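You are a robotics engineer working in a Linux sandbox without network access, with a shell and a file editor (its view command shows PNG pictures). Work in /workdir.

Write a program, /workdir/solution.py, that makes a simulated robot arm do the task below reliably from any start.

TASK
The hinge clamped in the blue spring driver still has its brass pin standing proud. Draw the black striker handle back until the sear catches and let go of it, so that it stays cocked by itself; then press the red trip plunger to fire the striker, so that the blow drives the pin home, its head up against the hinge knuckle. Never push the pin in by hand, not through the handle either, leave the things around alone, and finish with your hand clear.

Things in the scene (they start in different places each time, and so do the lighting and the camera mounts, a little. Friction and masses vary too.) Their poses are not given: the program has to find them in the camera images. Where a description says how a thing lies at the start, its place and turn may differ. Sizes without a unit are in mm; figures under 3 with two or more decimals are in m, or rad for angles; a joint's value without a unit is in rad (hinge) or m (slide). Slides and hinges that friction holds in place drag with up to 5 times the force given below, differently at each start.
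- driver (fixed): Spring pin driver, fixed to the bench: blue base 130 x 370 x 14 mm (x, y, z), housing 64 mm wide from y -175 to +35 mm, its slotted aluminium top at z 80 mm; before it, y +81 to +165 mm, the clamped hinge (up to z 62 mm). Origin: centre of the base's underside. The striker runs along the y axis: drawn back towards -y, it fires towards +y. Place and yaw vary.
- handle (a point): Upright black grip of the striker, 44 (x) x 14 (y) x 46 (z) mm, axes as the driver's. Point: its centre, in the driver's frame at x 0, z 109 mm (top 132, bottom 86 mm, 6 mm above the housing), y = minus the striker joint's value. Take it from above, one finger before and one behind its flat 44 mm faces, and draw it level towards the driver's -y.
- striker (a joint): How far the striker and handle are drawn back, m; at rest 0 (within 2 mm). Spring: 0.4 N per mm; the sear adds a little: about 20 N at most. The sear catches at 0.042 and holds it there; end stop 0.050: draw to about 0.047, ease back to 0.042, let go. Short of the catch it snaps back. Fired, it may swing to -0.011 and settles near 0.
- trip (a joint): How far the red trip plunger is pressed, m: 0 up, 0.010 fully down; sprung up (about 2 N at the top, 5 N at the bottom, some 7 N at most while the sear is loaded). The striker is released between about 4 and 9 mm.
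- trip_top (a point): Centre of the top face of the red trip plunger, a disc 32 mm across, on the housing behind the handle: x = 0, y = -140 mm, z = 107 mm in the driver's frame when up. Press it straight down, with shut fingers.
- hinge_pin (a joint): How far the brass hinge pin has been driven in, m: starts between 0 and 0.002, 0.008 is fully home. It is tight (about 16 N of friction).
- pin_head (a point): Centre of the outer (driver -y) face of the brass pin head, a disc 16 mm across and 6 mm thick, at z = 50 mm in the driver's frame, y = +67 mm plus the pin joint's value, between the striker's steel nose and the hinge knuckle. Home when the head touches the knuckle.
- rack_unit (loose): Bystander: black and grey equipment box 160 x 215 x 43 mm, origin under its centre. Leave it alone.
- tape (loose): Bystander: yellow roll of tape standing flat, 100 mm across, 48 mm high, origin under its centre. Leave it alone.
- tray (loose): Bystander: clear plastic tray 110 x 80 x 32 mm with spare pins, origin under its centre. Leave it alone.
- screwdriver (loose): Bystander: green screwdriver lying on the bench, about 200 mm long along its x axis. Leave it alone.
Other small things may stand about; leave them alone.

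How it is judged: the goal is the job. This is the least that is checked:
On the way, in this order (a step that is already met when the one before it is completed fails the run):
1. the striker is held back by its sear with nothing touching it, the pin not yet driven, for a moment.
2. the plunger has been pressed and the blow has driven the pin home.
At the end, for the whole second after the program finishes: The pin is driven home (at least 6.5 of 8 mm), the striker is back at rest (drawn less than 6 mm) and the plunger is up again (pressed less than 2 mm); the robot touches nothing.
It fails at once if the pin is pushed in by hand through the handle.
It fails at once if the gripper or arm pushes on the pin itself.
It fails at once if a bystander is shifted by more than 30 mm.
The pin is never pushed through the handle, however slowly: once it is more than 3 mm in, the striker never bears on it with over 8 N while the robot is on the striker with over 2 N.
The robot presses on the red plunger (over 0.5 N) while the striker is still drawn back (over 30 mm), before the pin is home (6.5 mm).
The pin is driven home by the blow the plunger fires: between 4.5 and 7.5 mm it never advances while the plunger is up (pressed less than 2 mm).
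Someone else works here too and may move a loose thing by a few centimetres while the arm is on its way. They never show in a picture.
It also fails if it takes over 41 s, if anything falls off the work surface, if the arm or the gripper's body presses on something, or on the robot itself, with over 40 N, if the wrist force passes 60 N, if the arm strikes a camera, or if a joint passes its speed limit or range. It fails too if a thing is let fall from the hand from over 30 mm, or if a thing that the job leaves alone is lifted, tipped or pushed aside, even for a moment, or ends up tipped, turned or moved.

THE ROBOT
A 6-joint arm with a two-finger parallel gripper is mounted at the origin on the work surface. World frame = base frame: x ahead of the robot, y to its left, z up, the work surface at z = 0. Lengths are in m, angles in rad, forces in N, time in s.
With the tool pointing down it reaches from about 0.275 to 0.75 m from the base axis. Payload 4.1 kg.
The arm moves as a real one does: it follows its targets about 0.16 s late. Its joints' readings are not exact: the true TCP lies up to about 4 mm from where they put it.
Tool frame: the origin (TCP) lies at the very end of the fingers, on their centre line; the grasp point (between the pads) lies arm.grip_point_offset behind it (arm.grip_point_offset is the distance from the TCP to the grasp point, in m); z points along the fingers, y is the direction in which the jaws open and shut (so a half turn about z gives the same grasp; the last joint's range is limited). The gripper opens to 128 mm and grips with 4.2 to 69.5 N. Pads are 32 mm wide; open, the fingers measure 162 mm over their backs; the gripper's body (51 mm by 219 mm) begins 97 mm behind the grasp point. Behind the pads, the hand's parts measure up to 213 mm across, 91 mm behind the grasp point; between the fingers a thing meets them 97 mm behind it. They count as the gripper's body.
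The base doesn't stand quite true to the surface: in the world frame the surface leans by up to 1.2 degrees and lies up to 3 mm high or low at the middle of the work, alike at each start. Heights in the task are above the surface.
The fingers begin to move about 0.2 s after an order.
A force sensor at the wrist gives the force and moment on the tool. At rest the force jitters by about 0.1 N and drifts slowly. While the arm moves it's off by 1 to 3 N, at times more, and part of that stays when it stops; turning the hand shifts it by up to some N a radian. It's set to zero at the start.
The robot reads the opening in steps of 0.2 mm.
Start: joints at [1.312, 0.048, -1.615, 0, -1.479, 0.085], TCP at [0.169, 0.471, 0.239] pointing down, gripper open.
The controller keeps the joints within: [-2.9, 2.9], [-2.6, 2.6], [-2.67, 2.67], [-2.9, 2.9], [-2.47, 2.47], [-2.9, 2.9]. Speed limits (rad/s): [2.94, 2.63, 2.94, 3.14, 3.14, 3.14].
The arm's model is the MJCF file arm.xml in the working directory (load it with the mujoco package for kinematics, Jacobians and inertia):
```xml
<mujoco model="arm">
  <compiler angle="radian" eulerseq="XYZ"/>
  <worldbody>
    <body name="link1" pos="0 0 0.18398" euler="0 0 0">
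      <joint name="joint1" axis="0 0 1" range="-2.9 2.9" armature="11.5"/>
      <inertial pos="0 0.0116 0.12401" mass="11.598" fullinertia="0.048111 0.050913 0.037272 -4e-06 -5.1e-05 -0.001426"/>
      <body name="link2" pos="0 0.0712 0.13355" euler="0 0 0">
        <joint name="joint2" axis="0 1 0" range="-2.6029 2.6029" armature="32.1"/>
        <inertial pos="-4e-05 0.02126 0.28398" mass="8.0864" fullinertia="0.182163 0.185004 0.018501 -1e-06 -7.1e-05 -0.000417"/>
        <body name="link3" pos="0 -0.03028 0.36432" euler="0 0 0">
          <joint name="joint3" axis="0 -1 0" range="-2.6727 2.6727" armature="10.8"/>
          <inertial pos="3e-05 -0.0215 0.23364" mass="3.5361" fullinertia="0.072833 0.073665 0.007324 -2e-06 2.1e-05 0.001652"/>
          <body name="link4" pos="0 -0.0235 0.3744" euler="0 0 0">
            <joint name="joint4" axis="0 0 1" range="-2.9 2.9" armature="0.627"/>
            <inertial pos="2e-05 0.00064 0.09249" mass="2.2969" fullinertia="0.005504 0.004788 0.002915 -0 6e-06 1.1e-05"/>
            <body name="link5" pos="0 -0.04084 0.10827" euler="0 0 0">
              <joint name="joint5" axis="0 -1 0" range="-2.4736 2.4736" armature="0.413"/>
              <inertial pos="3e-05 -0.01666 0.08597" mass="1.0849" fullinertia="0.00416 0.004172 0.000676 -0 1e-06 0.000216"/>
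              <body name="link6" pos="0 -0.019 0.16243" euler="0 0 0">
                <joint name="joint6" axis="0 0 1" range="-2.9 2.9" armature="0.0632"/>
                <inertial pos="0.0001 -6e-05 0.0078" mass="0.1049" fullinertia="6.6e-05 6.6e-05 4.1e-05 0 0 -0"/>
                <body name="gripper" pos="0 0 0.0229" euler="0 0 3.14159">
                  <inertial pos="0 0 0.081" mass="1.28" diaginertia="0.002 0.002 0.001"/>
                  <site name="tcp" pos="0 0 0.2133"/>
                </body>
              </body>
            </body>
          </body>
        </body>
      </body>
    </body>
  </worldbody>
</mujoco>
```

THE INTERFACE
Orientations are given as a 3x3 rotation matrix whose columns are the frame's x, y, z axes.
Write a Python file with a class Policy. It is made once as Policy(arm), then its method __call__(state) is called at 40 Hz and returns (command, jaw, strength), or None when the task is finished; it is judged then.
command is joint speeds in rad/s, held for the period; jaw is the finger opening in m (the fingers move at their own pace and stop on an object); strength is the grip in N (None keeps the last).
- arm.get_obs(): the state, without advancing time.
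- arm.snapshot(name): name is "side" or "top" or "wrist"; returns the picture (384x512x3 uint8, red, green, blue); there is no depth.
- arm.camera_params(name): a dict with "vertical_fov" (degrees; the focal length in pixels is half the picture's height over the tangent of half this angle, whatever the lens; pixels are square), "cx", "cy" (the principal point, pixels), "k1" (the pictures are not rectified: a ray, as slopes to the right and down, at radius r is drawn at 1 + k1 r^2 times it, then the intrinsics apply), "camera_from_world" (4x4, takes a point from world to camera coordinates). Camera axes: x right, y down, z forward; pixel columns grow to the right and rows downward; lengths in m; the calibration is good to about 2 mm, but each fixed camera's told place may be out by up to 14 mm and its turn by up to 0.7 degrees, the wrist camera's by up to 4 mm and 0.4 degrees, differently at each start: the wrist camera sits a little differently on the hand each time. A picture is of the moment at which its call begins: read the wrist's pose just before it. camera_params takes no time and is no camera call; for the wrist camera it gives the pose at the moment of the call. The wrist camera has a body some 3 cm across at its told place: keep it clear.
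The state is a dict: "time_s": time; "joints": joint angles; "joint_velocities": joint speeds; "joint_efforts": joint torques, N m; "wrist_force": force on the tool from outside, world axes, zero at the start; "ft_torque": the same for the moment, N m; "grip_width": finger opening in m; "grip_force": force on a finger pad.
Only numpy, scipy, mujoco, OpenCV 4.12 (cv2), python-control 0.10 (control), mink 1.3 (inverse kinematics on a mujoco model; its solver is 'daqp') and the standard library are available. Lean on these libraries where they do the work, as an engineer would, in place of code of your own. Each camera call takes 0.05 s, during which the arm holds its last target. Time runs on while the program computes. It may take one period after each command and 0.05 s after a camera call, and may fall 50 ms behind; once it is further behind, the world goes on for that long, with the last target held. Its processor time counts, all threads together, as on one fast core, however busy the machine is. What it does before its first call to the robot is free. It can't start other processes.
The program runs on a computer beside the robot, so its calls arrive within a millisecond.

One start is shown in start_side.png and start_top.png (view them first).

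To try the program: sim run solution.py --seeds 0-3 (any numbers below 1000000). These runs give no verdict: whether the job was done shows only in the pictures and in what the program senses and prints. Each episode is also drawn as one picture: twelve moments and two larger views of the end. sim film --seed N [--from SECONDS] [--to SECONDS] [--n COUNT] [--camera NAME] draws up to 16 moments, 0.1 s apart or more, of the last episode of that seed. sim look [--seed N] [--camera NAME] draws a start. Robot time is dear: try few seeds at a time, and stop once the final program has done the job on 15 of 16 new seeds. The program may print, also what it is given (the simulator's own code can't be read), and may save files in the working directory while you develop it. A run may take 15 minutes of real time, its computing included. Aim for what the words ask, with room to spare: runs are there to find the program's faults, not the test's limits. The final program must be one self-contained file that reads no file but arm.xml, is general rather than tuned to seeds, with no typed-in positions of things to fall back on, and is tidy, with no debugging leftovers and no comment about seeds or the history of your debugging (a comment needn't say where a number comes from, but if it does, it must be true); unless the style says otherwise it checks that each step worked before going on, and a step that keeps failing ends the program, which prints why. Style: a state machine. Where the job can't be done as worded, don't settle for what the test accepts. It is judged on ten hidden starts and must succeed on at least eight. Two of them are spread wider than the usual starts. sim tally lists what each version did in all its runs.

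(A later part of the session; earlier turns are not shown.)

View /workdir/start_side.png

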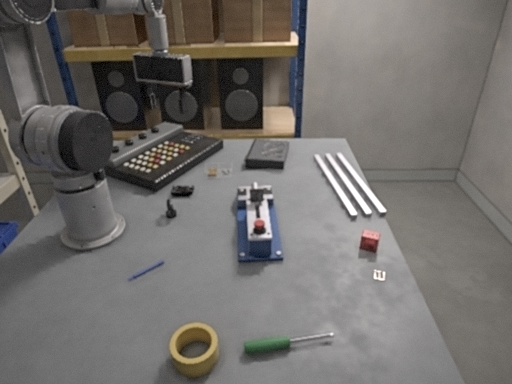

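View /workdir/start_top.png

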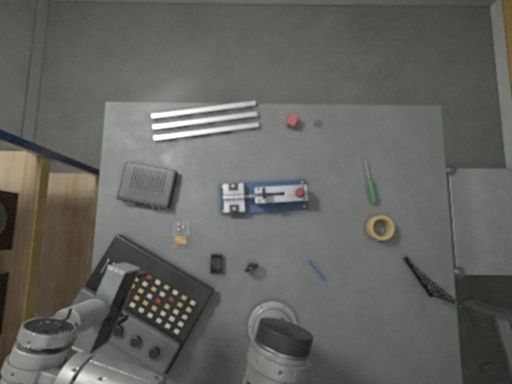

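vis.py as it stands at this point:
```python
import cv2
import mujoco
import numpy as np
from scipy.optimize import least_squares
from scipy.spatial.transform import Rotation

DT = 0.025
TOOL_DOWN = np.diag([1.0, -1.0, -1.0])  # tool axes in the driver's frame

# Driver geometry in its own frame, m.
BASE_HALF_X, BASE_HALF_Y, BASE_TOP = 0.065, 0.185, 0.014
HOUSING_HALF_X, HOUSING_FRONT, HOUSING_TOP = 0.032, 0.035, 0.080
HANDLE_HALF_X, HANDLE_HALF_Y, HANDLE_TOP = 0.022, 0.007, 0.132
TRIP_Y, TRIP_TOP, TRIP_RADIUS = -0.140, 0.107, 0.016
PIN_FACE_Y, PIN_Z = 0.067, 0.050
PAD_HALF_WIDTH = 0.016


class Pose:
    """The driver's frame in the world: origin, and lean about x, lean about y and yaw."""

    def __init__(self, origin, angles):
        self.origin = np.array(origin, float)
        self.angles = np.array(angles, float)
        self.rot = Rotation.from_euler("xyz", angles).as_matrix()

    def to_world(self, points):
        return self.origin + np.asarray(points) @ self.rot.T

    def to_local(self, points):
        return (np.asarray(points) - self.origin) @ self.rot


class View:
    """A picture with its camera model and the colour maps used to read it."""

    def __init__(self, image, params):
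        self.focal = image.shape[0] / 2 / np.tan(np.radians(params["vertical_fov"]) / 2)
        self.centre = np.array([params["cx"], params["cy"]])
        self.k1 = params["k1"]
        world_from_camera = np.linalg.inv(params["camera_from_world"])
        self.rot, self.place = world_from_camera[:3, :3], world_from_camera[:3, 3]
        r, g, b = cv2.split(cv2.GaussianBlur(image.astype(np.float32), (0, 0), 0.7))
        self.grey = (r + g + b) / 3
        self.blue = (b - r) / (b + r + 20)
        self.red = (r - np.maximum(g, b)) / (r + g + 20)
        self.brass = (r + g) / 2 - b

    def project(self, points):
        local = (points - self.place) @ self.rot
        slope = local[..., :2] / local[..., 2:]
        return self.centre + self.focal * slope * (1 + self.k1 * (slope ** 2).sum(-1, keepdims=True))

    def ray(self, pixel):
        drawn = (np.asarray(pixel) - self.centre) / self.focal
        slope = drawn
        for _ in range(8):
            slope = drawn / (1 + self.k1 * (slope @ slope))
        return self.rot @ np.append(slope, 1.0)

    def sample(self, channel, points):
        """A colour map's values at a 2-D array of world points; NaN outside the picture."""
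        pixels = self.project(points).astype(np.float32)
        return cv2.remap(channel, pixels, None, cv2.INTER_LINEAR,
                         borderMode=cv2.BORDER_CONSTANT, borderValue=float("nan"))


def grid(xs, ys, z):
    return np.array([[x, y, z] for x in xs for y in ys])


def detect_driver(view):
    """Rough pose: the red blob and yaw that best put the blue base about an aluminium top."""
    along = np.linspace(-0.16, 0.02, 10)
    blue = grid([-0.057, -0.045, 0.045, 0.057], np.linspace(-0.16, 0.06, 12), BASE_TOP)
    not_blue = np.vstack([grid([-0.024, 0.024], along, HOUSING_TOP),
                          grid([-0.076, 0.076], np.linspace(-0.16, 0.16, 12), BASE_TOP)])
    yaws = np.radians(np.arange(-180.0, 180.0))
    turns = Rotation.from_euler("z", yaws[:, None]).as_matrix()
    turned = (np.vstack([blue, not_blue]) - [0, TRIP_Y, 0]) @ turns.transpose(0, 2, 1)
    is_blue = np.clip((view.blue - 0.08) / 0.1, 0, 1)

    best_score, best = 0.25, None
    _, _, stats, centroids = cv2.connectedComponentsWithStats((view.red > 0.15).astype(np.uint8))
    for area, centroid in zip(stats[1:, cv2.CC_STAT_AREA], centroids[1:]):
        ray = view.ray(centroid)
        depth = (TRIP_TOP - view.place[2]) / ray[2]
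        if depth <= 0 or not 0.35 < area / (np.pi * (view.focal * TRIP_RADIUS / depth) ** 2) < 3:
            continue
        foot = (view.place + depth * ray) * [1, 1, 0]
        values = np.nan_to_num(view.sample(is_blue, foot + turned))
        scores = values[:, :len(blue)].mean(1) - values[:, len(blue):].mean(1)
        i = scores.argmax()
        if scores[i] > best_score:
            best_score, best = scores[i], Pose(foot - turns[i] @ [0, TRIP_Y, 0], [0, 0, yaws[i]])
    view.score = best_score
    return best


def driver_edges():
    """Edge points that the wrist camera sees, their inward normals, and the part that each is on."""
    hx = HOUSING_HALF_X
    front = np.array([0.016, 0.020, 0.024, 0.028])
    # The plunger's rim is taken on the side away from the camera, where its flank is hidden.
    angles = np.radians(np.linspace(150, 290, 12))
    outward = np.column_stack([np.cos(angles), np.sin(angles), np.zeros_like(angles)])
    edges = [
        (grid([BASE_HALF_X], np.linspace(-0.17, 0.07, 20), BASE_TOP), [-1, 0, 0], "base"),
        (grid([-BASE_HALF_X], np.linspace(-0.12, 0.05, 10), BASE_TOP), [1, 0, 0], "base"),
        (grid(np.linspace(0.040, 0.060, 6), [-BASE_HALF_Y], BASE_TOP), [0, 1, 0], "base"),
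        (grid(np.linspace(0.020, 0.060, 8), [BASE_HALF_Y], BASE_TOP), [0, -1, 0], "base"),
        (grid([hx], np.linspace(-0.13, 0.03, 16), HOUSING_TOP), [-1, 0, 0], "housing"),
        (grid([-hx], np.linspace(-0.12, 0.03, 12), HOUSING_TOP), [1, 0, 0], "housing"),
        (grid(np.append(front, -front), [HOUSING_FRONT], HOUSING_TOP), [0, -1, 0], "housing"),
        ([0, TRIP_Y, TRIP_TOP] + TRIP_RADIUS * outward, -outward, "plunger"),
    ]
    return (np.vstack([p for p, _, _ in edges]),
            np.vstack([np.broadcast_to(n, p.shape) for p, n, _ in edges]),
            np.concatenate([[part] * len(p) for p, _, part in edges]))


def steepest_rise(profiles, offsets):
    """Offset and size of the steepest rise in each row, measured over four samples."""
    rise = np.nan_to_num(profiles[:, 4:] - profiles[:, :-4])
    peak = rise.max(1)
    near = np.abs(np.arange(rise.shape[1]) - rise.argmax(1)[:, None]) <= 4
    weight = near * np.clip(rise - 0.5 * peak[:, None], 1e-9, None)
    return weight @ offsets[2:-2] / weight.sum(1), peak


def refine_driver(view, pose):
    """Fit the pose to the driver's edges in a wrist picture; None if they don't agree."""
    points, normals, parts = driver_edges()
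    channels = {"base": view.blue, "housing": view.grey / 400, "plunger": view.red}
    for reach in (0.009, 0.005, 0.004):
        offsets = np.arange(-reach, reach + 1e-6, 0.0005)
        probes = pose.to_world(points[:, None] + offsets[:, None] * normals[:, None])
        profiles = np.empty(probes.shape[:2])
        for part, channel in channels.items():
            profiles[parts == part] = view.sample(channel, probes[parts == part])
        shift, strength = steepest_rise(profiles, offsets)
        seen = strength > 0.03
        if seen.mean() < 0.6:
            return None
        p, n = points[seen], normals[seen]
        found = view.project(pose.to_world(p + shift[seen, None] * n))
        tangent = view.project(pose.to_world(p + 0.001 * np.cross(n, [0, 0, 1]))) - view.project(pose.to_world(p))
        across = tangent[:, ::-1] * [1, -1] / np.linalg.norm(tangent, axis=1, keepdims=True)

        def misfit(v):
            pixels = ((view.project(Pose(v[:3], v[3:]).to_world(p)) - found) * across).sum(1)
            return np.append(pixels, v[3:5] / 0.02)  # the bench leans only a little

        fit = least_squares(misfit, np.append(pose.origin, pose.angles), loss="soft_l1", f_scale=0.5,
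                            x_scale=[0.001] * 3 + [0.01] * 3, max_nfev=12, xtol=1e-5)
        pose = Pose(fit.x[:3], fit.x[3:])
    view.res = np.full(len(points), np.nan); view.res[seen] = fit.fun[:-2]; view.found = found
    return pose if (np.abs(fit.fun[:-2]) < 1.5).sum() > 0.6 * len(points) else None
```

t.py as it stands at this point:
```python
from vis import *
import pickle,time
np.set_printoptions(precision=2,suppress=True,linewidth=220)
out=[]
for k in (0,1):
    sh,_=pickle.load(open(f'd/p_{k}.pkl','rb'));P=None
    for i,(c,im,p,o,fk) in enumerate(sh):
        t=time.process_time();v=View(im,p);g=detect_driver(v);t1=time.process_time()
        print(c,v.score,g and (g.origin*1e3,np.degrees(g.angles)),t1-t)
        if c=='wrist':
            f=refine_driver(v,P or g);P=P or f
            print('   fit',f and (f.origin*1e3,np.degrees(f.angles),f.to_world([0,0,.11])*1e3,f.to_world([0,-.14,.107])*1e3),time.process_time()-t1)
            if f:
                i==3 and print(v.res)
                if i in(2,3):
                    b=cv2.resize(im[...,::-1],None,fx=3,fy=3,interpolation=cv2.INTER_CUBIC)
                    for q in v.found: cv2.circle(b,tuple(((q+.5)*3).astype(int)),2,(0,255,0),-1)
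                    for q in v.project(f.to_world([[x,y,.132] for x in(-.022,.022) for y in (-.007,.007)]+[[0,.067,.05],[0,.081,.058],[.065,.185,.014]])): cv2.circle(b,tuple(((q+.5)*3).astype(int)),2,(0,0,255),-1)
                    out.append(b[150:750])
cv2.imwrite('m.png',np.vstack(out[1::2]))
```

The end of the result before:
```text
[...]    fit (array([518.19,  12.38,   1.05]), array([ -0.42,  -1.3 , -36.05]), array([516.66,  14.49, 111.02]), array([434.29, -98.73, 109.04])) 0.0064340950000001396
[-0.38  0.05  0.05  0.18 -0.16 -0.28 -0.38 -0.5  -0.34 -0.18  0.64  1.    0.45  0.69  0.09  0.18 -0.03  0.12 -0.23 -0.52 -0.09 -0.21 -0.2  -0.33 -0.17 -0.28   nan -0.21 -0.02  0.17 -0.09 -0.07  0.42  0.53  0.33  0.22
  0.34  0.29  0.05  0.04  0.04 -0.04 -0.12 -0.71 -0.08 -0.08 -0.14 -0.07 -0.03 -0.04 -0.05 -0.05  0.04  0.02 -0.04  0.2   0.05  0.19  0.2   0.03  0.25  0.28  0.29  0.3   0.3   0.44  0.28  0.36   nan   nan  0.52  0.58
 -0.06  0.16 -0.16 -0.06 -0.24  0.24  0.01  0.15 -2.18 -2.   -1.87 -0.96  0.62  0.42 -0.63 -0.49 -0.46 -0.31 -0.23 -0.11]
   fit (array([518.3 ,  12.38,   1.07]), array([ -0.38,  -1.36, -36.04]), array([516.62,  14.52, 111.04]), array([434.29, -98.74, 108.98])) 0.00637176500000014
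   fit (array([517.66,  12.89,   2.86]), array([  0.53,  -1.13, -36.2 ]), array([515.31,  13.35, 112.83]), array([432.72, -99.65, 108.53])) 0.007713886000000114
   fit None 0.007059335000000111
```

```bash
cd /workdir; python - <<'E'
s=open('vis.py').read()
s=s.replace("    view.score = best_score\n","").replace("    view.res = np.full(len(points), np.nan); view.res[seen] = fit.fun[:-2]; view.found = found\n","")
s='''"""Cock the spring pin driver, let go, and fire it with its plunger to drive the hinge pin home.

A state machine: each state is a generator that yields joint speeds and returns the next state.
"""
'''+s
s=s.replace('''PAD_HALF_WIDTH = 0.016
''','''HANDLE_Z, PIN_HEAD_LENGTH = 0.109, 0.006
SEAR_CATCH, FULL_DRAW, TRIP_TRAVEL, PIN_HOME = 0.042, 0.047, 0.010, 0.0065

PAD_HALF_WIDTH = 0.016
SPEED_LIMITS = np.array([2.94, 2.63, 2.94, 3.14, 3.14, 3.14])
JAW_CLEAR = 0.050  # opening while the fingers pass the handle
GRIP = 50.0
CLEAR_Z = 0.160  # fingertip height that clears the whole driver
LOOK_X, LOOK_Z = -0.045, 0.195  # where the hand stands for the wrist camera to see the driver
MAX_TRIES = 3
''')
s+='''

def camera_mount_error(view, tcp, tool):
    """Shift, in the tool frame, that lines the wrist camera up with the shut fingertips it sees."""
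    def edge(starts, direction, offsets):
        probes = starts[:, None] + offsets[:, None] * np.array(direction)
        shift, strength = steepest_rise(np.log(view.sample(view.grey, tcp + probes @ tool.T) + 10), offsets)
        return np.median(shift) if np.median(strength) > 0.12 else np.nan

    x = PAD_HALF_WIDTH
    end = edge(grid([x], np.linspace(-0.007, 0.007, 9), 0.0), [0, 0, 1], np.arange(-0.03, 0.03, 0.0015))
    if np.isnan(end):
        return None
    middle = np.array([[x, 0, end - z] for z in np.linspace(0.005, 0.018, 9)])
    outwards = np.arange(0.006, 0.028, 0.0005)
    side = (edge(middle, [0, 1, 0], outwards) - edge(middle, [0, -1, 0], outwards)) / 2
    ray = np.array([x, side, end]) - (view.place - tcp) @ tool
    error = np.array([0, -side, -end])
    error -= ray * (error @ ray) / (ray @ ray)
    return error if np.linalg.norm(error) < 0.008 else None


def measure_striker(view, pose):
    """How far the handle, a dark bar across the aluminium top, is drawn back; None if unseen."""
    step = 0.0005
    draws = np.arange(-0.020, 0.066, step)
    probes = np.array([grid(np.linspace(-0.017, 0.017, 18), [-d], HANDLE_TOP) for d in draws])
    shade = np.log(view.sample(view.grey, pose.to_world(probes)) + 10).mean(1)
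    half = round(HANDLE_HALF_Y / step)
    centres = np.arange(half + 8, len(draws) - half - 8)
    contrast = np.array([(shade[i - half - 8:i - half].mean() + shade[i + half + 1:i + half + 9].mean()) / 2
                         - shade[i - half:i + half + 1].mean() for i in centres])
    view.c = contrast.max()
    return draws[centres[contrast.argmax()]] if contrast.max() > 0.15 else None


def measure_pin(view, pose):
    """How far the pin is in, from the middle of its brass head; None if unseen."""
    ys = np.arange(0.060, 0.088, 0.00025)
    flanks = [-0.007, -0.006, -0.005, 0.005, 0.006, 0.007]
    brass = view.sample(view.brass, pose.to_world(np.array([grid(flanks, [y], PIN_Z + 0.004) for y in ys]))).mean(1)
    view.b = brass.max()
    if not brass.max() > 10:
        return None
    weight = np.clip(brass - brass.max() / 2, 0, None)
    return weight @ ys / weight.sum() - PIN_HEAD_LENGTH / 2 - PIN_FACE_Y


class Kinematics:
    def __init__(self):
        self.model = mujoco.MjModel.from_xml_path("arm.xml")
        self.data = mujoco.MjData(self.model)

    def forward(self, joints):
        self.data.qpos[:] = joints
        mujoco.mj_kinematics(self.model, self.data)
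        return self.data.site_xpos[0].copy(), self.data.site_xmat[0].reshape(3, 3).copy()

    def inverse(self, place, rot, joints):
        """Joints, near the given ones, that put the tool at a pose."""
        jacobian = np.zeros((6, 6))
        for _ in range(20):
            now_place, now_rot = self.forward(joints)
            error = np.append(place - now_place, Rotation.from_matrix(rot @ now_rot.T).as_rotvec())
            if np.abs(error).max() < 1e-6:
                if np.all(np.abs(joints) < self.model.jnt_range[:, 1] - 0.03):
                    return joints
                break
            mujoco.mj_comPos(self.model, self.data)
            mujoco.mj_jacSite(self.model, self.data, jacobian[:3], jacobian[3:], 0)
            joints = joints + np.linalg.lstsq(jacobian, error, rcond=1e-4)[0]
        raise Abort("the driver is out of the arm's reach")


class Abort(Exception):
    """The job can't go on."""


class Policy:
    def __init__(self, arm):
        self.arm = arm
        self.kinematics = Kinematics()
        self.obs = None
        self.target = None  # the joint target that the commands add up to
        self.jaw = 0.0
        self.driver = None
        self.mount_error = None
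        self.striker = None
        self.draw_depth = FULL_DRAW
        self.force_zero = np.zeros(3)
        self.failures = {}
        self.machine = self.run()

    def __call__(self, state):
        self.obs = state
        speeds = next(self.machine, None)
        return None if speeds is None else (speeds, self.jaw, GRIP)

    def run(self):
        self.target = np.array(self.obs["joints"], float)
        state = self.find_driver
        try:
            while state is not None:
                state = yield from state()
        except Abort as reason:
            self.report(f"giving up in {state.__name__}: {reason}")

    def report(self, text):
        print(f"{self.obs['time_s']:5.1f} s  {text}")

    def retry(self, problem, state):
        """Count a failed step and go on with the given state, unless it keeps failing."""
        self.failures[problem] = self.failures.get(problem, 0) + 1
        if self.failures[problem] >= MAX_TRIES:
            raise Abort(problem)
        self.report(f"{problem}; trying again")
        return state

    # Sensing

    def tcp(self):
        return self.driver.to_local(self.kinematics.forward(self.obs["joints"])[0])

    def zero_force(self):
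        self.force_zero = np.array(self.obs["wrist_force"])

    def force(self):
        return (self.obs["wrist_force"] - self.force_zero) @ self.driver.rot

    def view(self, camera):
        params = self.arm.camera_params(camera)
        return View(self.arm.snapshot(camera), params)

    def wrist_view(self):
        tcp, tool = self.kinematics.forward(self.arm.get_obs()["joints"])
        view = self.view("wrist")
        if self.mount_error is None:
            self.mount_error = camera_mount_error(view, tcp, tool)
        if self.mount_error is not None:
            view.place = view.place + tool @ self.mount_error
        return view

    # Motion

    def wait(self, seconds):
        for _ in range(round(seconds / DT)):
            yield np.zeros(6)

    def step_to(self, place, rot):
        goal = self.kinematics.inverse(place, rot, self.target)
        while True:
            speeds = (goal - self.target) / DT
            excess = max(1.0, np.abs(speeds / (0.7 * SPEED_LIMITS)).max())
            self.target = self.target + speeds / excess * DT
            yield speeds / excess
            if excess == 1.0:
                return

    def move(self, point, seconds, stop=None):
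        """Move straight to a point of the driver's frame, tool down; False if stop() cut it short."""
        start, start_rot = self.kinematics.forward(self.target)
        shift = self.driver.to_world(point) - start
        turn = Rotation.from_matrix(self.driver.rot @ TOOL_DOWN @ start_rot.T).as_rotvec()
        for u in np.linspace(0, 1, round(seconds / DT) + 1)[1:]:
            if stop is not None and stop():
                return False
            s = u ** 3 * (10 - 15 * u + 6 * u * u)
            yield from self.step_to(start + s * shift, Rotation.from_rotvec(s * turn).as_matrix() @ start_rot)
        return True

    def look_from(self, y, seconds):
        yield from self.move([LOOK_X, y, LOOK_Z], seconds)
        yield from self.wait(0.45)
        return self.wrist_view()

    # States

    def find_driver(self):
        self.driver = detect_driver(self.view("top")) or detect_driver(self.view("side"))
        if self.driver is None:
            yield from self.wait(0.3)
            return self.retry("the driver is not in the fixed cameras' pictures", self.find_driver)
        yield from self.move([LOOK_X, 0, LOOK_Z + 0.02], 2.0)
        return self.survey

    def survey(self):
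        view = yield from self.look_from(-0.009, 0.4)
        pose = refine_driver(view, detect_driver(view))
        self.driver = pose
        self.striker = measure_striker(view, pose)
        print(self.mount_error, pose.origin, pose.angles, self.striker, view.c, measure_pin(view, pose), view.b)
        self.jaw = JAW_CLEAR
        z = HANDLE_Z - self.arm.grip_point_offset
        y = -self.striker - 0.002
        yield from self.move([0, y, CLEAR_Z], 0.7)
        yield from self.move([0, y, z], 0.9)
        yield from self.wait(0.3)
        self.zero_force()
        self.jaw = 0
        yield from self.wait(1.0)
        self.wrist_view()
        yield from self.move([0, -0.047, z], 1.5)
        yield from self.wait(0.5)
        self.wrist_view()
        yield from self.move([0, -0.042, z], 0.6)
        yield from self.wait(0.5)
        self.wrist_view()
        self.jaw = JAW_CLEAR
        yield from self.wait(0.8)
        yield from self.move([0, -0.042, CLEAR_Z], 0.6)
        view = yield from self.look_from(-0.051, 0.6)
        print('cocked', measure_striker(view, pose), view.c)
        self.jaw = 0
        yield from self.move([0, TRIP_Y, TRIP_TOP + 0.02], 0.9)
        yield from self.move([0, TRIP_Y, TRIP_TOP + 0.006], 0.4)
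        yield from self.wait(0.3)
        self.zero_force()
        for h in np.arange(0.006, -0.014, -0.006 * DT):
            if self.force()[2] > 10:
                break
            yield from self.step_to(pose.to_world([0, TRIP_Y, TRIP_TOP + h]), pose.rot @ TOOL_DOWN)
        yield from self.wait(0.4)
        yield from self.move([0, TRIP_Y, CLEAR_Z + 0.01], 0.7)
        for y in (-0.009, 0.066):
            view = yield from self.look_from(y, 1.0)
            p = refine_driver(view, pose) or pose
            print('end', p is pose, measure_striker(view, p), view.c, measure_pin(view, p), measure_pin(view, pose), view.b)
'''
open('solution.py','w').write(s)
open('hook.py','w').write('''
import pickle, os
_P=Policy
class Policy(_P):
    def __init__(s,arm):
        super().__init__(arm); s.log=[]; s.shots=[]
        class A:
            grip_point_offset=arm.grip_point_offset
            get_obs=staticmethod(arm.get_obs); camera_params=staticmethod(arm.camera_params)
            def snapshot(_,c):
                o=arm.get_obs();p=arm.camera_params(c);im=arm.snapshot(c);s.shots.append((c,im,p,o,s.kinematics.forward(o['joints'])));return im
        s.arm=A()
    def __call__(s,st):
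        r=super().__call__(st)
        if s.driver is not None:
            s.log.append(np.r_[st['time_s'],s.tcp()*1e3,s.driver.to_local(s.kinematics.forward(s.target)[0])*1e3,s.force(),st['grip_width']*1e3,st['grip_force']])
        if r is None:
            n='d/r_%d.pkl'%len(os.listdir('d'));print(n)
            pickle.dump((s.shots,np.array(s.log),s.driver.origin,s.driver.angles,s.mount_error),open(n,'wb'))
        return r
''')
E
cat > t2.py <<'E'
from solution import *
import pickle
for k in (0,1):
    sh,_=pickle.load(open(f'd/p_{k}.pkl','rb'));P=None
    for i,(c,im,p,o,fk) in enumerate(sh):
        if c!='wrist':continue
        v=View(im,p);P=refine_driver(v,P or detect_driver(v)) or P
        print(measure_striker(v,P),v.c,measure_pin(v,P),v.b,i>6 and camera_mount_error(v,*fk))
E
python t2.py
```

```text
0.0010000000000000182 0.26837635 0.0020834630348560562 22.930397 False
0.0010000000000000182 0.30673552 0.002215335325717535 22.846893 False
0.0005000000000000178 0.3260293 0.0019581675482125693 31.99655 False
0.009000000000000025 0.3889966 0.0020621048521787394 33.05576 [0.00252813 0.00279102 0.00074962]
None nan 0.0019069224703740367 23.522415 [0.00271563 0.00282893 0.00081415]
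0.006000000000000023 0.29806137 0.0009383989859798186 33.447456 False
0.005000000000000022 0.30749273 0.0008969181193409087 39.46736 False
0.0015000000000000187 0.37575436 0.0007155779380100119 17.349756 False
0.007500000000000024 0.46389103 -0.0005317656293921946 38.114338 [ 0.00325021 -0.00165881  0.00118503]
-0.0029999999999999853 0.34472752 0.00165240660836026 23.356468 [ 0.00332754 -0.00020726  0.00113018]
```

```bash
cd /workdir; sed -i 's/y = -self.striker - 0.002/y = -0.003/' solution.py; cat solution.py hook.py > dev.py; sim run dev.py --seeds 3-4
cat > pl.py <<'E'
import pickle,sys,numpy as np
np.set_printoptions(precision=2,suppress=True,linewidth=200)
L=pickle.load(open(sys.argv[1],'rb'))[1]
print(L[(L[:,0]>float(sys.argv[2]))&(L[:,0]<float(sys.argv[3]))][::int(sys.argv[4])])
E
```

```text
seed 3: ran (21.27 s)
  peaks (forces smoothed over 0.04 s; joint_speed as a share of its limit): {'wrist_N': 23.23, 'joint_speed': 0.3}
  printed:
    [ 0.00130443 -0.00017065  0.00043196] [0.43854279 0.14583886 0.00101871] [-0.00676507 -0.00802169  0.09917069] 0.0005000000000000178 0.23781252 0.002303206645624001 38.766964
    cocked 0.04300000000000005 0.2387085
    end False 0.0015000000000000187 0.23691702 0.008787502390408389 0.008866894808991957 31.947794
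    end False -0.0004999999999999831 0.31455946 0.008341738887828479 0.008042641970913214 28.57612
    d/r_3.pkl
seed 4: ran (20.5 s)
  peaks (forces smoothed over 0.04 s; joint_speed as a share of its limit): {'wrist_N': 21.75, 'joint_speed': 0.44}
  printed:
    [-0.00076612  0.00016787 -0.00024749] [ 5.93662741e-01  4.48050016e-04 -1.00172574e-03] [-0.00483434 -0.01441383 -0.04045859] 1.734723475976807e-17 0.5291209 0.002277841259640298 22.88677
    cocked 0.04100000000000005 0.42333174
    end False 1.734723475976807e-17 0.48492622 0.008972525471167406 0.008880515499479658 24.351267
    end False -0.0009999999999999835 0.33923578 0.008998764537499093 0.008569490661394938 12.743858
    d/r_2.pkl
seed 3 drawn, picture: /workdir/pics/film_5_3.png
seed 4 drawn, picture: /workdir/pics/film_5_4.png
2 run
```

```bash
cd /workdir; python pl.py d/r_3.pkl 4.5 16.5 4; python pl.py d/r_2.pkl 4.5 16.5 4
cat > t3.py <<'E'
from solution import *
import pickle,sys
np.set_printoptions(precision=2,suppress=True,linewidth=200)
rows=[]
for k in sys.argv[1:]:
    sh,L,o,a,me=pickle.load(open(f'd/r_{k}.pkl','rb'));P=Pose(o,a);w=[]
    for c,im,p,ob,fk in sh:
        if c!='wrist':continue
        v=View(im,p);v.place=v.place+fk[1]@me;f=refine_driver(v,P)
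        print(P.to_local(fk[0])*1e3,f and f.to_local(fk[0])*1e3);w.append(im[...,::-1])
    w=w[:1]+w[2:]
    rows+=[np.hstack(w[:3]),np.hstack(w[3:6])]
cv2.imwrite('m.png',np.vstack(rows))
E
python t3.py 3 2
```

View /workdir/m.png

```text
[[   4.53   -1.4    -3.13 ...   -0.56   50.03    0.  ]
 [   4.62   -0.69   -3.04 ...   -0.43   50.03    0.  ]
 [   4.72    0.18   -2.88 ...   -0.36   50.03    0.  ]
 ...
 [  16.23    0.2  -140.07 ...   19.03    0.47    9.46]
 [  16.32    0.2  -140.07 ...   19.11    0.47    9.47]
 [  16.43    0.2  -140.07 ...   18.8     0.47    9.44]]
[[   4.53   -1.3    -3.14 ...   -0.67   50.03    0.  ]
 [   4.62   -0.59   -3.1  ...   -0.41   50.03    0.  ]
 [   4.72    0.19   -3.05 ...    0.03   50.03    0.  ]
 ...
 [  16.23    2.13 -140.46 ...    0.08    0.47    0.  ]
 [  16.32    1.11 -140.35 ...   -1.03    0.47    0.  ]
 [  16.43   -0.71 -139.32 ...   -1.06    0.47    0.  ]]
[-43.96 -19.46 194.41] [-43.95 -19.46 194.42]
[ 0.21 -3.06 97.72] [ 0.11 -2.76 97.56]
[ -0.1  -44.45  97.63] [  0.07 -44.17  97.12]
[ -0.11 -42.34  97.64] [  0.05 -41.99  97.13]
[-45.53 -51.3  192.92] [-45.47 -51.47 192.26]
[-45.    -9.52 194.73] [-45.19  -9.23 194.52]
[-44.93  65.48 194.91] [-45.22  66.14 195.72]
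[-51.45  -3.07 196.71] [-51.53  -3.09 196.64]
[ 0.13 -3.11 97.67] [-0.41 -2.72 96.96]
[ -0.42 -43.96  97.61] [ -0.35 -43.71  96.8 ]
[ -0.4  -42.1   97.64] [ -0.42 -41.82  96.8 ]
[-45.23 -51.02 192.71] [-45.05 -51.06 192.16]
[-44.97  -9.64 194.3 ] [-44.86  -9.46 194.34]
[-45.    65.4  194.87] [-46.44  65.56 194.92]
```

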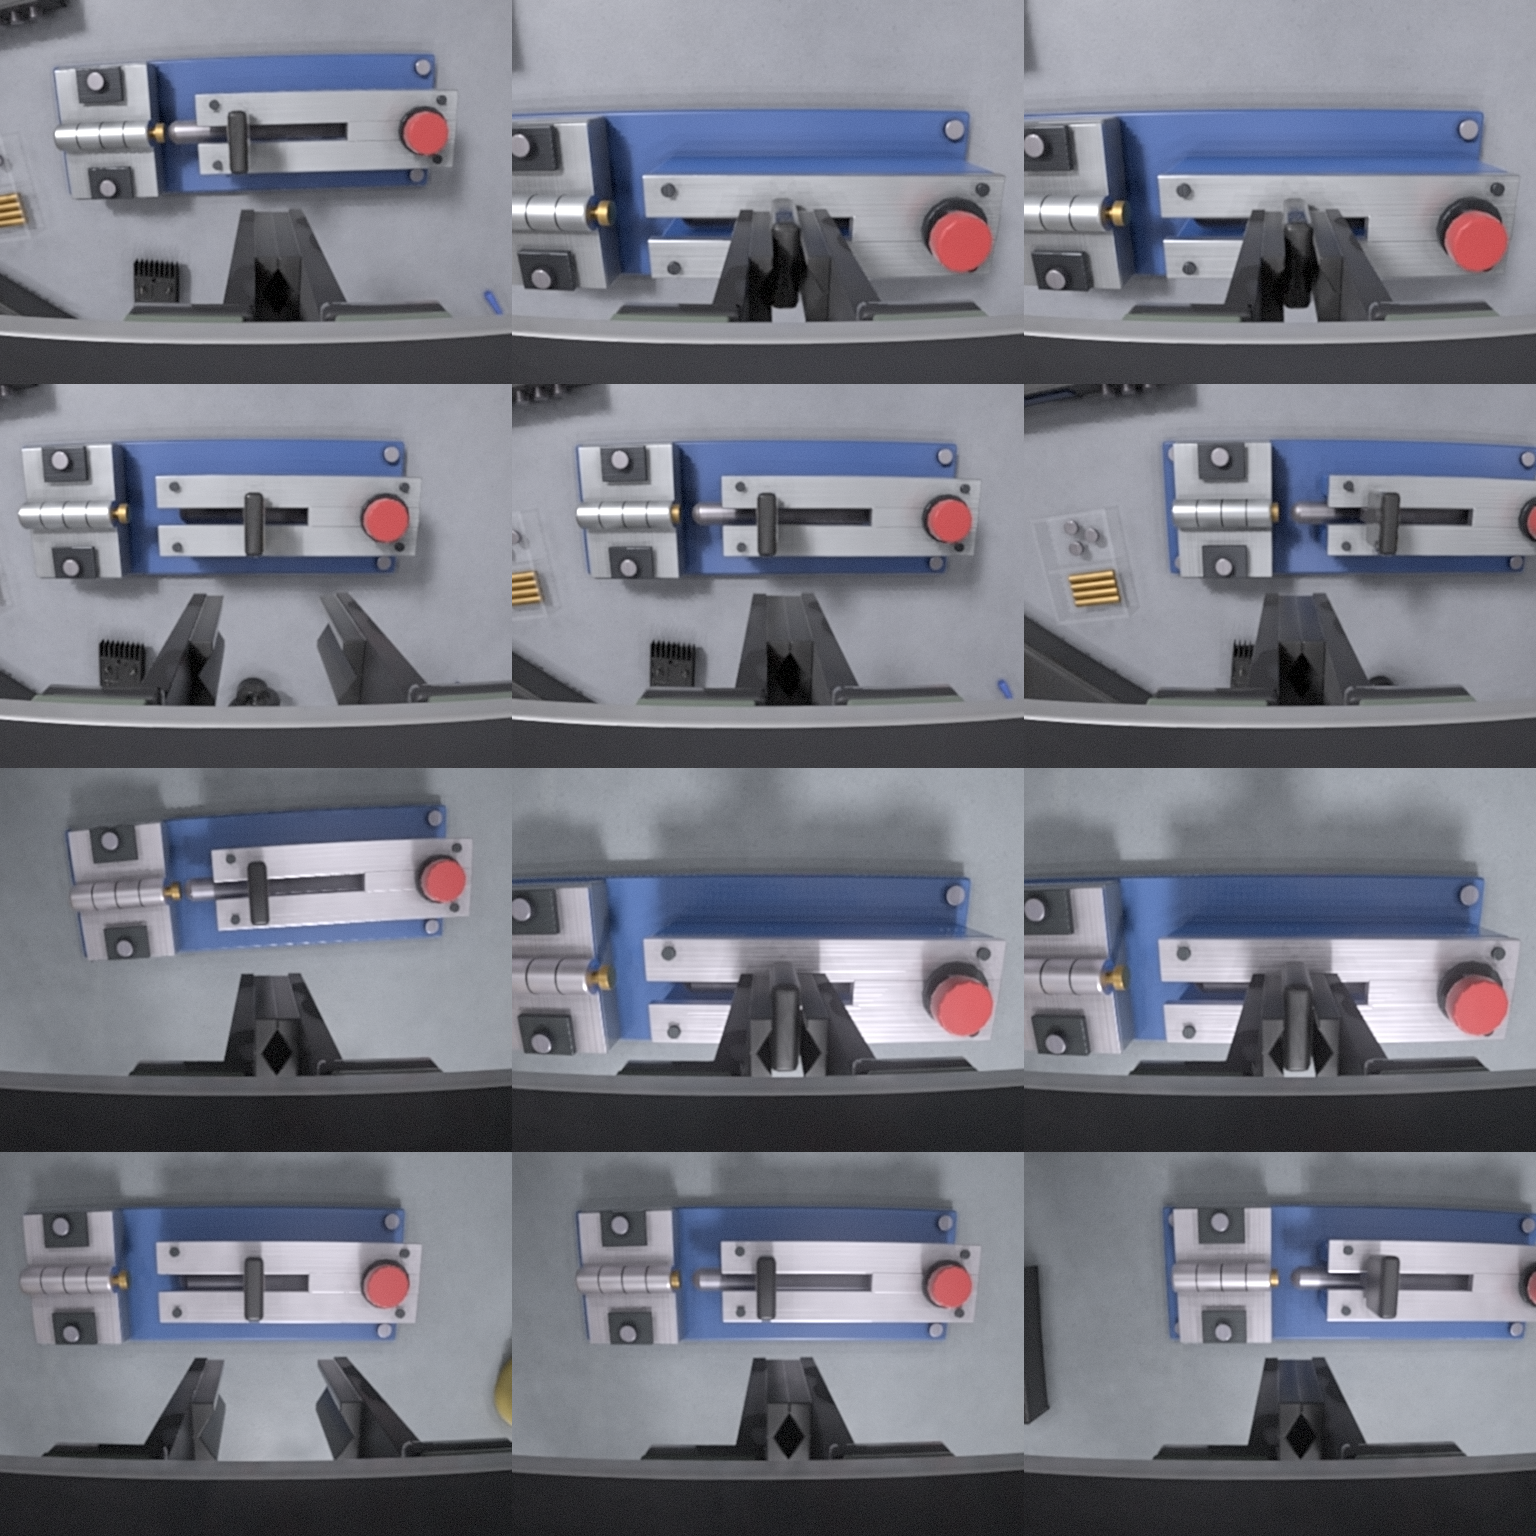

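```bash
cd /workdir; sed -i 's/linewidth=200/linewidth=200,threshold=99999/' pl.py; for k in 3 2; do python pl.py d/r_$k.pkl 4.8 10.5 5;  python pl.py d/r_$k.pkl 12.9 17 4; done
```

```text
[[  4.83   0.49  -2.83  98.06  -0.    -3.    97.5   -0.24   0.02  -0.16  50.03   0.  ]
 [  4.95   0.51  -2.85  98.02  -0.    -3.    97.5   -0.17  -0.08   0.13  50.03   0.  ]
 [  5.08   0.28  -2.95  97.82  -0.    -3.    97.5    0.35  -0.43  -0.04  48.38   0.  ]
 [  5.2    0.17  -2.99  97.73  -0.    -3.    97.5    0.22  -0.28  -0.13  27.14   0.  ]
 [  5.33   0.21  -3.06  97.73  -0.    -3.    97.5   -0.85   0.7    1.18  13.92  49.99]
 [  5.45   0.21  -3.06  97.72  -0.    -3.    97.5   -0.86   0.78   1.46  13.92  49.99]
 [  5.58   0.21  -3.06  97.72  -0.    -3.    97.5   -0.94   0.72   1.36  13.92  49.99]
 [  5.7    0.21  -3.06  97.72  -0.    -3.    97.5   -0.92   0.76   1.32  13.92  49.99]
 [  5.83   0.21  -3.06  97.72  -0.    -3.    97.5   -0.67   0.93   1.82  13.92  49.99]
 [  6.     0.21  -3.06  97.72  -0.    -3.22  97.5   -1.02   0.86   3.14  13.92  49.99]
 [  6.12   0.21  -3.11  97.7   -0.    -4.56  97.5   -1.45   1.34   4.82  13.92  49.99]
 [  6.25   0.23  -3.93  97.67  -0.    -7.55  97.5   -4.05   1.76  12.99  13.92  49.99]
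 [  6.38   0.22  -6.22  97.66  -0.   -12.23  97.5   -5.2    2.94  13.27  13.92  49.98]
 [  6.5    0.19 -10.19  97.66  -0.   -18.25  97.5   -5.08   4.29  12.88  13.92  49.98]
 [  6.62   0.13 -15.49  97.67  -0.   -25.    97.5   -3.57   6.82  11.62  13.92  49.98]
 [  6.75   0.08 -21.16  97.67  -0.   -31.75  97.5   -3.66  11.79  11.23  13.92  50.  ]
 [  6.88   0.03 -27.24  97.67  -0.   -37.77  97.5   -4.6   14.99  11.29  13.92  50.03]
 [  7.    -0.02 -33.32  97.66  -0.   -42.45  97.5   -4.71  13.88  12.21  13.92  50.04]
 [  7.12  -0.05 -38.5   97.66  -0.   -45.44  97.5   -5.54  15.11  12.09  13.92  50.04]
 [  7.25  -0.08 -42.28  97.64  -0.   -46.78  97.5   -6.    10.8   13.67  13.92  50.04]
 [  7.38  -0.1  -43.84  97.64  -0.   -47.    97.5   -6.08  17.26  11.83  13.92  50.05]
 [  7.5   -0.1  -44.39  97.64  -0.   -47.    97.5   -6.17  17.52  12.69  13.92  50.05]
 [  7.62  -0.1  -44.46  97.63  -0.   -47.    97.5   -6.32  17.53  12.96  13.92  50.04]
 [  7.75  -0.1  -44.45  97.63  -0.   -47.    97.5   -6.32  17.6   13.07  13.92  50.04]
 [  7.88  -0.1  -44.45  97.63  -0.   -47.    97.5   -6.34  17.57  13.18  13.92  50.04]
 [  8.05  -0.1  -44.45  97.63  -0.   -46.68  97.5   -6.35  17.55  13.08  13.92  50.04]
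 [  8.18  -0.1  -44.45  97.63  -0.   -45.27  97.5   -6.33  17.6   13.01  13.92  50.04]
 [  8.3   -0.12 -43.96  97.64  -0.   -43.38  97.5   -4.15  16.54  11.57  13.92  50.05]
 [  8.43  -0.13 -42.45  97.65  -0.   -42.18  97.5   -2.09   9.86   9.16  13.92  50.06]
 [  8.55  -0.11 -42.36  97.63  -0.   -42.    97.5   -3.97   4.02  12.18  13.92  50.  ]
 [  8.68  -0.11 -42.34  97.64  -0.   -42.    97.5   -3.75   2.56  11.42  13.92  49.99]
 [  8.8   -0.11 -42.34  97.64  -0.   -42.    97.5   -3.79   2.51  11.27  13.92  50.  ]
 [  8.93  -0.1  -42.34  97.64  -0.   -42.    97.5   -3.79   2.37  11.16  13.92  50.  ]
 [  9.05  -0.11 -42.34  97.64  -0.   -42.    97.5   -3.86   2.56  11.16  13.92  50.  ]
 [  9.22  -0.11 -42.34  97.64  -0.   -42.    97.5   -3.66   2.48  11.14  13.92  50.  ]
 [  9.35  -0.06 -42.44  97.54  -0.   -42.    97.5    0.38  -0.03   0.07  18.41   0.  ]
 [  9.47  -0.17 -42.54  97.26  -0.   -42.    97.5    0.05  -0.43  -0.22  41.77   0.  ]
 [  9.6   -0.23 -42.45  97.16  -0.   -42.    97.5   -0.    -0.39  -0.    49.32   0.  ]
 [  9.72  -0.25 -42.26  97.16  -0.   -42.    97.5    0.14  -0.35  -0.02  50.03   0.  ]
 [  9.85  -0.26 -42.14  97.17  -0.   -42.    97.5    0.21  -0.29   0.    50.03   0.  ]
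 [  9.97  -0.27 -42.09  97.17  -0.   -42.    99.72   0.11  -0.25  -0.1   50.03   0.  ]
 [ 10.1   -0.6  -42.16  97.96  -0.   -42.   114.7    0.7   -0.07  -0.88  50.03   0.  ]
 [ 10.22  -2.4  -42.63 107.04  -0.   -42.   138.34   0.19  -0.75  -1.19  50.03   0.  ]
 [ 10.35  -0.63 -42.26 128.91  -0.   -42.   155.97  -0.18  -0.34  -0.56  50.03   0.  ]
 [ 10.47   2.43 -41.56 151.41  -0.   -42.   160.     0.08  -0.42   0.67  50.03   0.  ]]
[[  12.93    0.6  -139.35  117.55   -0.   -140.    113.      0.82   -0.25   -0.81    0.47    0.  ]
 [  13.03   -1.15 -139.37  113.04   -0.   -140.    113.      0.28   -0.23   -0.34    0.47    0.  ]
 [  13.12   -0.94 -139.53  112.19   -0.   -140.    113.     -0.     -0.47    0.01    0.47    0.  ]
 [  13.22   -0.45 -139.71  112.49   -0.   -140.    112.85   -0.08   -0.08    0.03    0.47    0.  ]
 [  13.32   -0.07 -139.84  112.8    -0.   -140.    112.25   -0.09    0.06    0.07    0.47    0.  ]
 [  13.43    0.27 -139.91  112.83   -0.   -140.    111.65   -0.16   -0.09   -0.06    0.47    0.  ]
 [  13.53    0.71 -139.95  112.8    -0.   -140.    111.05    0.19   -0.07   -0.26    0.47    0.  ]
 [  13.62    0.76 -139.95  112.37   -0.   -140.    110.45    0.2    -0.2    -0.18    0.47    0.  ]
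 [  13.72    0.41 -139.96  111.43   -0.   -140.    109.85   -0.09   -0.03   -0.2     0.47    0.  ]
 [  13.82    0.12 -139.97  110.45   -0.   -140.    109.25    0.06   -0.39    0.17    0.47    0.  ]
 [  13.93    0.03 -139.97  109.68   -0.   -140.    108.65    0.09    0.07   -0.11    0.47    0.  ]
 [  14.03    0.05 -139.97  109.08   -0.   -140.    108.05   -0.19    0.05    0.1     0.47    0.  ]
 [  14.12    0.06 -139.96  108.51   -0.   -140.    107.45   -0.15    0.21   -0.02    0.47    0.  ]
 [  14.22    0.11 -139.98  108.11   -0.   -140.    106.85   -0.97   -0.1     5.48    0.47    2.64]
 [  14.32    0.14 -139.98  107.71   -0.   -140.    106.25   -1.54    0.06    5.42    0.47    2.74]
 [  14.43    0.13 -139.98  107.08   -0.   -140.    105.65   -1.15   -0.17    5.64    0.47    2.83]
 [  14.53    0.13 -139.98  106.47   -0.   -140.    105.05   -1.31    0.17    5.68    0.47    2.92]
 [  14.62    0.14 -139.98  105.89   -0.   -140.    104.45   -1.6    -0.12    5.91    0.47    3.01]
 [  14.72    0.14 -139.98  105.3    -0.   -140.    103.85   -1.84    0.08    6.17    0.47    3.1 ]
 [  14.82    0.15 -139.98  104.69   -0.   -140.    103.25   -1.5    -0.23    5.24    0.47    2.61]
 [  14.93    0.13 -139.97  103.98   -0.   -140.    102.65   -1.2    -0.29    3.32    0.47    1.69]
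 [  15.03    0.11 -139.96  103.14   -0.   -140.    102.05   -0.43   -0.42    0.38    0.47    0.33]
 [  15.12    0.01 -139.97  102.37   -0.   -140.    101.45    0.32   -0.6     3.78    0.47    1.81]
 [  15.22    0.06 -139.97  101.97   -0.   -140.    100.85   -1.01   -0.53    4.12    0.47    2.  ]
 [  15.32    0.07 -139.97  101.45   -0.   -140.    100.25   -1.12   -0.43    4.31    0.47    2.08]
 [  15.43    0.06 -139.97  100.78   -0.   -140.     99.65   -0.67   -0.52    4.39    0.47    2.18]
 [  15.53    0.07 -139.96  100.14   -0.   -140.     99.05   -0.54   -0.63    4.4     0.47    2.27]
 [  15.62    0.07 -139.98   99.53   -0.   -140.     98.45   -0.5    -0.14    4.95    0.47    2.36]
 [  15.72    0.07 -139.98   98.93   -0.   -140.     97.85   -0.4    -0.32    4.88    0.47    2.45]
 [  15.82    0.07 -139.98   98.32   -0.   -140.     97.25   -0.41   -0.56    5.17    0.47    2.54]
 [  15.93    0.14 -140.07   98.1    -0.   -140.     97.1    -2.32    1.13   17.39    0.47    8.67]
 [  16.02    0.18 -140.08   98.08   -0.   -140.     97.1    -3.58    1.01   18.77    0.47    9.34]
 [  16.12    0.2  -140.08   98.08   -0.   -140.     97.1    -3.66    1.02   18.99    0.47    9.43]
 [  16.23    0.2  -140.07   98.08   -0.   -140.     97.1    -3.95    1.09   19.03    0.47    9.46]
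 [  16.32    0.2  -140.07   98.08   -0.   -140.     97.86   -4.09    1.14   19.11    0.47    9.47]
 [  16.43    0.2  -140.07   98.08   -0.   -140.    104.65   -3.93    0.99   18.8     0.47    9.44]
 [  16.52   -0.16 -140.07   99.29   -0.   -140.    119.35    4.12    1.42    3.5     0.47    2.37]
 [  16.62   -1.87 -140.19  106.96   -0.   -140.    138.42    1.89    0.36    1.39    0.47    1.21]
 [  16.73   -2.45 -140.35  122.88   -0.   -140.    155.96   -0.16   -0.66   -0.28    0.47    0.  ]
 [  16.82   -0.53 -140.48  142.42   -0.   -140.    166.88    0.43   -0.06   -0.81    0.47    0.  ]
 [  16.93    1.36 -140.6   159.21   -0.   -140.    169.97    0.12    1.02    1.22    0.47    0.  ]]
[[  4.83   0.42  -3.02  97.95  -0.    -3.    97.5    0.29   0.63   0.2   50.03   0.  ]
 [  4.95   0.45  -3.02  97.94  -0.    -3.    97.5   -0.05   0.11  -0.09  50.03   0.  ]
 [  5.08   0.24  -3.03  97.77  -0.    -3.    97.5   -0.11   0.2   -0.24  48.38   0.  ]
 [  5.2    0.13  -3.05  97.68  -0.    -3.    97.5   -0.08   0.11  -0.23  27.14   0.  ]
 [  5.33   0.13  -3.11  97.67  -0.    -3.    97.5   -0.49   1.15   0.35  13.92  49.97]
 [  5.45   0.13  -3.11  97.67  -0.    -3.    97.5   -0.5    1.17   0.3   13.92  49.97]
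 [  5.58   0.13  -3.11  97.67  -0.    -3.    97.5   -0.41   0.99   0.36  13.92  49.97]
 [  5.7    0.13  -3.11  97.67  -0.    -3.    97.5   -0.33   1.08   0.72  13.92  49.97]
 [  5.83   0.13  -3.11  97.67  -0.    -3.    97.5   -0.15   1.13   0.94  13.92  49.97]
 [  6.     0.13  -3.11  97.68  -0.    -3.22  97.5   -0.18   1.16   0.85  13.92  49.97]
 [  6.12   0.13  -3.16  97.66  -0.    -4.56  97.5   -0.24   1.62   1.23  13.92  49.97]
 [  6.25   0.13  -4.01  97.65  -0.    -7.55  97.5   -1.37   2.11   3.86  13.92  49.98]
 [  6.38   0.12  -6.43  97.63  -0.   -12.23  97.5   -3.87   2.93   8.55  13.92  49.98]
 [  6.5    0.06 -10.39  97.63  -0.   -18.25  97.5   -4.31   4.91   8.47  13.92  49.98]
 [  6.62  -0.01 -15.46  97.62  -0.   -25.    97.5   -4.58   6.65   8.73  13.92  49.98]
 [  6.75  -0.08 -20.97  97.63  -0.   -31.75  97.5   -5.4   12.     9.77  13.92  50.01]
 [  6.88  -0.16 -26.9   97.62  -0.   -37.77  97.5   -5.57  15.51  11.45  13.92  50.04]
 [  7.    -0.25 -32.95  97.62  -0.   -42.45  97.5   -5.31  14.3   12.97  13.92  50.05]
 [  7.12  -0.33 -38.2   97.61  -0.   -45.44  97.5   -5.1   15.38  13.55  13.92  50.04]
 [  7.25  -0.39 -42.02  97.62  -0.   -46.78  97.5   -4.68  11.58  11.17  13.92  50.04]
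 [  7.38  -0.41 -43.47  97.61  -0.   -47.    97.5   -4.76  17.74  10.43  13.92  50.05]
 [  7.5   -0.42 -43.93  97.61  -0.   -47.    97.5   -4.66  18.02  10.69  13.92  50.06]
 [  7.62  -0.42 -43.96  97.61  -0.   -47.    97.5   -4.52  18.02  10.7   13.92  50.06]
 [  7.75  -0.42 -43.96  97.61  -0.   -47.    97.5   -4.55  18.03  10.64  13.92  50.06]
 [  7.88  -0.42 -43.96  97.61  -0.   -47.    97.5   -4.62  17.99  10.65  13.92  50.06]
 [  8.05  -0.42 -43.96  97.61  -0.   -46.68  97.5   -4.46  18.06  10.63  13.92  50.06]
 [  8.18  -0.43 -43.96  97.61  -0.   -45.27  97.5   -4.76  18.07  10.67  13.92  50.06]
 [  8.3   -0.41 -43.62  97.61  -0.   -43.38  97.5   -4.74  17.2   10.86  13.92  50.06]
 [  8.43  -0.39 -42.17  97.61  -0.   -42.18  97.5   -5.44  10.73   9.79  13.92  50.06]
 [  8.55  -0.39 -42.11  97.64  -0.   -42.    97.5   -4.33   5.87   4.57  13.92  50.01]
 [  8.68  -0.39 -42.1   97.65  -0.   -42.    97.5   -4.05   4.67   4.22  13.92  49.99]
 [  8.8   -0.39 -42.1   97.64  -0.   -42.    97.5   -3.84   4.73   4.13  13.92  49.99]
 [  8.93  -0.39 -42.1   97.64  -0.   -42.    97.5   -3.94   4.65   4.13  13.92  49.99]
 [  9.05  -0.4  -42.1   97.64  -0.   -42.    97.5   -4.08   4.78   4.16  13.92  49.99]
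 [  9.22  -0.39 -42.1   97.65  -0.   -42.    97.5   -3.8    4.52   4.31  13.92  49.99]
 [  9.35  -0.11 -42.47  97.67  -0.   -42.    97.5    0.13   0.28   0.03  18.41   0.  ]
 [  9.47   0.06 -42.78  97.7   -0.   -42.    97.5   -0.03   0.04  -0.1   41.77   0.  ]
 [  9.6    0.   -42.6   97.56  -0.   -42.    97.5   -0.1   -0.04  -0.27  49.32   0.  ]
 [  9.72  -0.04 -42.31  97.43  -0.   -42.    97.5   -0.01  -0.    -0.35  50.03   0.  ]
 [  9.85  -0.04 -42.15  97.4   -0.   -42.    97.5    0.05  -0.26  -0.36  50.03   0.  ]
 [  9.97  -0.05 -42.09  97.4   -0.   -42.    99.72   0.1   -0.13  -0.17  50.03   0.  ]
 [ 10.1   -0.59 -42.1   97.86  -0.   -42.   114.7    0.03   0.13  -1.21  50.03   0.  ]
 [ 10.22  -2.52 -42.21 106.48  -0.   -42.   138.34  -0.07   0.85  -1.37  50.03   0.  ]
 [ 10.35  -0.62 -42.15 128.88  -0.   -42.   155.97  -0.16   0.33  -1.52  50.03   0.  ]
 [ 10.47   2.55 -42.   152.11  -0.   -42.   160.    -0.21  -0.25   0.57  50.03   0.  ]]
[[  12.93    0.57 -139.78  118.15   -0.   -140.    113.     -0.33   -0.21   -0.05    0.47    0.  ]
 [  13.03   -0.99 -139.58  113.26   -0.   -140.    113.     -0.34    0.07   -0.59    0.47    0.  ]
 [  13.12   -0.94 -139.59  112.37   -0.   -140.    113.     -2.57    0.29    4.17    0.47    2.23]
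 [  13.22   -0.5  -139.64  112.46   -0.   -140.    112.85    0.31   -0.35   -0.54    0.47    0.27]
 [  13.32   -0.1  -139.68  112.51   -0.   -140.    112.25    0.78   -0.2    -0.7     0.47    0.  ]
 [  13.43    0.13 -139.71  112.5    -0.   -140.    111.65    0.94   -0.01   -0.89    0.47    0.  ]
 [  13.53    0.52 -139.76  112.51   -0.   -140.    111.05    0.76   -0.33   -0.88    0.47    0.  ]
 [  13.62    0.7  -139.79  112.42   -0.   -140.    110.45    0.16   -0.13    1.81    0.47    1.42]
 [  13.72    0.73 -139.83  112.15   -0.   -140.    109.85   -0.45    0.72    5.09    0.47    2.99]
 [  13.82    0.71 -139.84  111.54   -0.   -140.    109.25   -0.08    0.7     5.07    0.47    3.06]
 [  13.93    0.72 -139.84  110.88   -0.   -140.    108.65   -0.03    0.8     5.23    0.47    3.11]
 [  14.03    0.72 -139.83  110.28   -0.   -140.    108.05   -0.32    0.71    5.66    0.47    3.25]
 [  14.12    0.72 -139.83  109.7    -0.   -140.    107.45   -0.26    0.72    5.32    0.47    3.16]
 [  14.22    0.71 -139.83  109.05   -0.   -140.    106.85    0.09    0.5     3.65    0.47    2.3 ]
 [  14.32    0.69 -139.82  108.22   -0.   -140.    106.25    0.58    0.31    1.34    0.47    1.22]
 [  14.43    0.37 -139.89  107.03   -0.   -140.    105.65    1.03   -0.56   -0.68    0.47    0.  ]
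 [  14.53    0.19 -139.99  106.23   -0.   -140.    105.05    0.94    0.35    3.25    0.47    2.06]
 [  14.62    0.21 -139.99  105.75   -0.   -140.    104.45    0.48    0.58    3.56    0.47    2.13]
 [  14.72    0.2  -139.99  105.14   -0.   -140.    103.85    0.58    0.48    3.39    0.47    2.22]
 [  14.82    0.19 -139.99  104.46   -0.   -140.    103.25    0.97    0.1     3.73    0.47    2.32]
 [  14.93    0.18 -139.99  103.81   -0.   -140.    102.65    1.07    0.22    3.83    0.47    2.42]
 [  15.03    0.18 -139.98  103.18   -0.   -140.    102.05    1.18   -0.16    3.95    0.47    2.51]
 [  15.12    0.21 -140.01  102.8    -0.   -140.    101.75    0.04   -0.15   13.28    0.47    7.19]
 [  15.22    0.26 -140.01  102.79   -0.   -140.    101.75   -1.17   -0.01   13.97    0.47    7.52]
 [  15.32    0.27 -140.02  102.79   -0.   -140.    101.75   -1.55   -0.04   14.12    0.47    7.6 ]
 [  15.43    0.28 -140.01  102.78   -0.   -140.    101.75   -1.63    0.08   14.26    0.47    7.64]
 [  15.53    0.28 -140.01  102.78   -0.   -140.    101.97   -1.61   -0.01   14.35    0.47    7.65]
 [  15.62    0.28 -140.01  102.78   -0.   -140.    106.49   -1.73    0.09   14.17    0.47    7.65]
 [  15.72    0.07 -139.97  103.13   -0.   -140.    118.56    3.58   -0.46    3.08    0.47    2.49]
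 [  15.82   -0.95 -139.88  108.     -0.   -140.    135.88    4.08   -0.8     0.62    0.47    1.75]
 [  15.93   -2.6  -139.72  121.07   -0.   -140.    153.19    0.77   -0.97   -1.89    0.47    0.  ]
 [  16.02   -0.85 -140.    139.92   -0.   -140.    165.26    0.34   -0.93   -1.81    0.47    0.  ]
 [  16.12    1.17 -140.31  157.55   -0.   -140.    169.78    1.07   -0.5    -0.76    0.47    0.  ]
 [  16.23    2.13 -140.46  168.05   -0.05 -139.85  170.03    0.64   -0.16    0.08    0.47    0.  ]
 [  16.32    1.11 -140.35  170.17   -1.2  -136.51  170.67    0.72   -0.64   -1.03    0.47    0.  ]
 [  16.43   -0.71 -139.32  169.21   -4.66 -126.44  172.59    0.8    -1.03   -1.06    0.47    0.  ]
 [  16.52   -3.26 -133.7   168.7   -10.58 -109.19  175.88    1.44   -1.88   -1.63    0.47    0.  ]
 [  16.62   -7.56 -120.97  170.89  -18.31  -86.7   180.17    2.57   -2.53   -1.63    0.47    0.  ]
 [  16.73  -13.82 -101.62  175.79  -26.69  -62.3   184.83    1.09   -1.12   -2.15    0.47    0.  ]
 [  16.82  -21.46  -78.46  181.55  -34.42  -39.81  189.12    0.13   -0.28    0.02    0.47    0.  ]
 [  16.93  -29.49  -54.69  186.85  -40.34  -22.56  192.41    1.15    0.22   -0.74    0.47    0.  ]]
```

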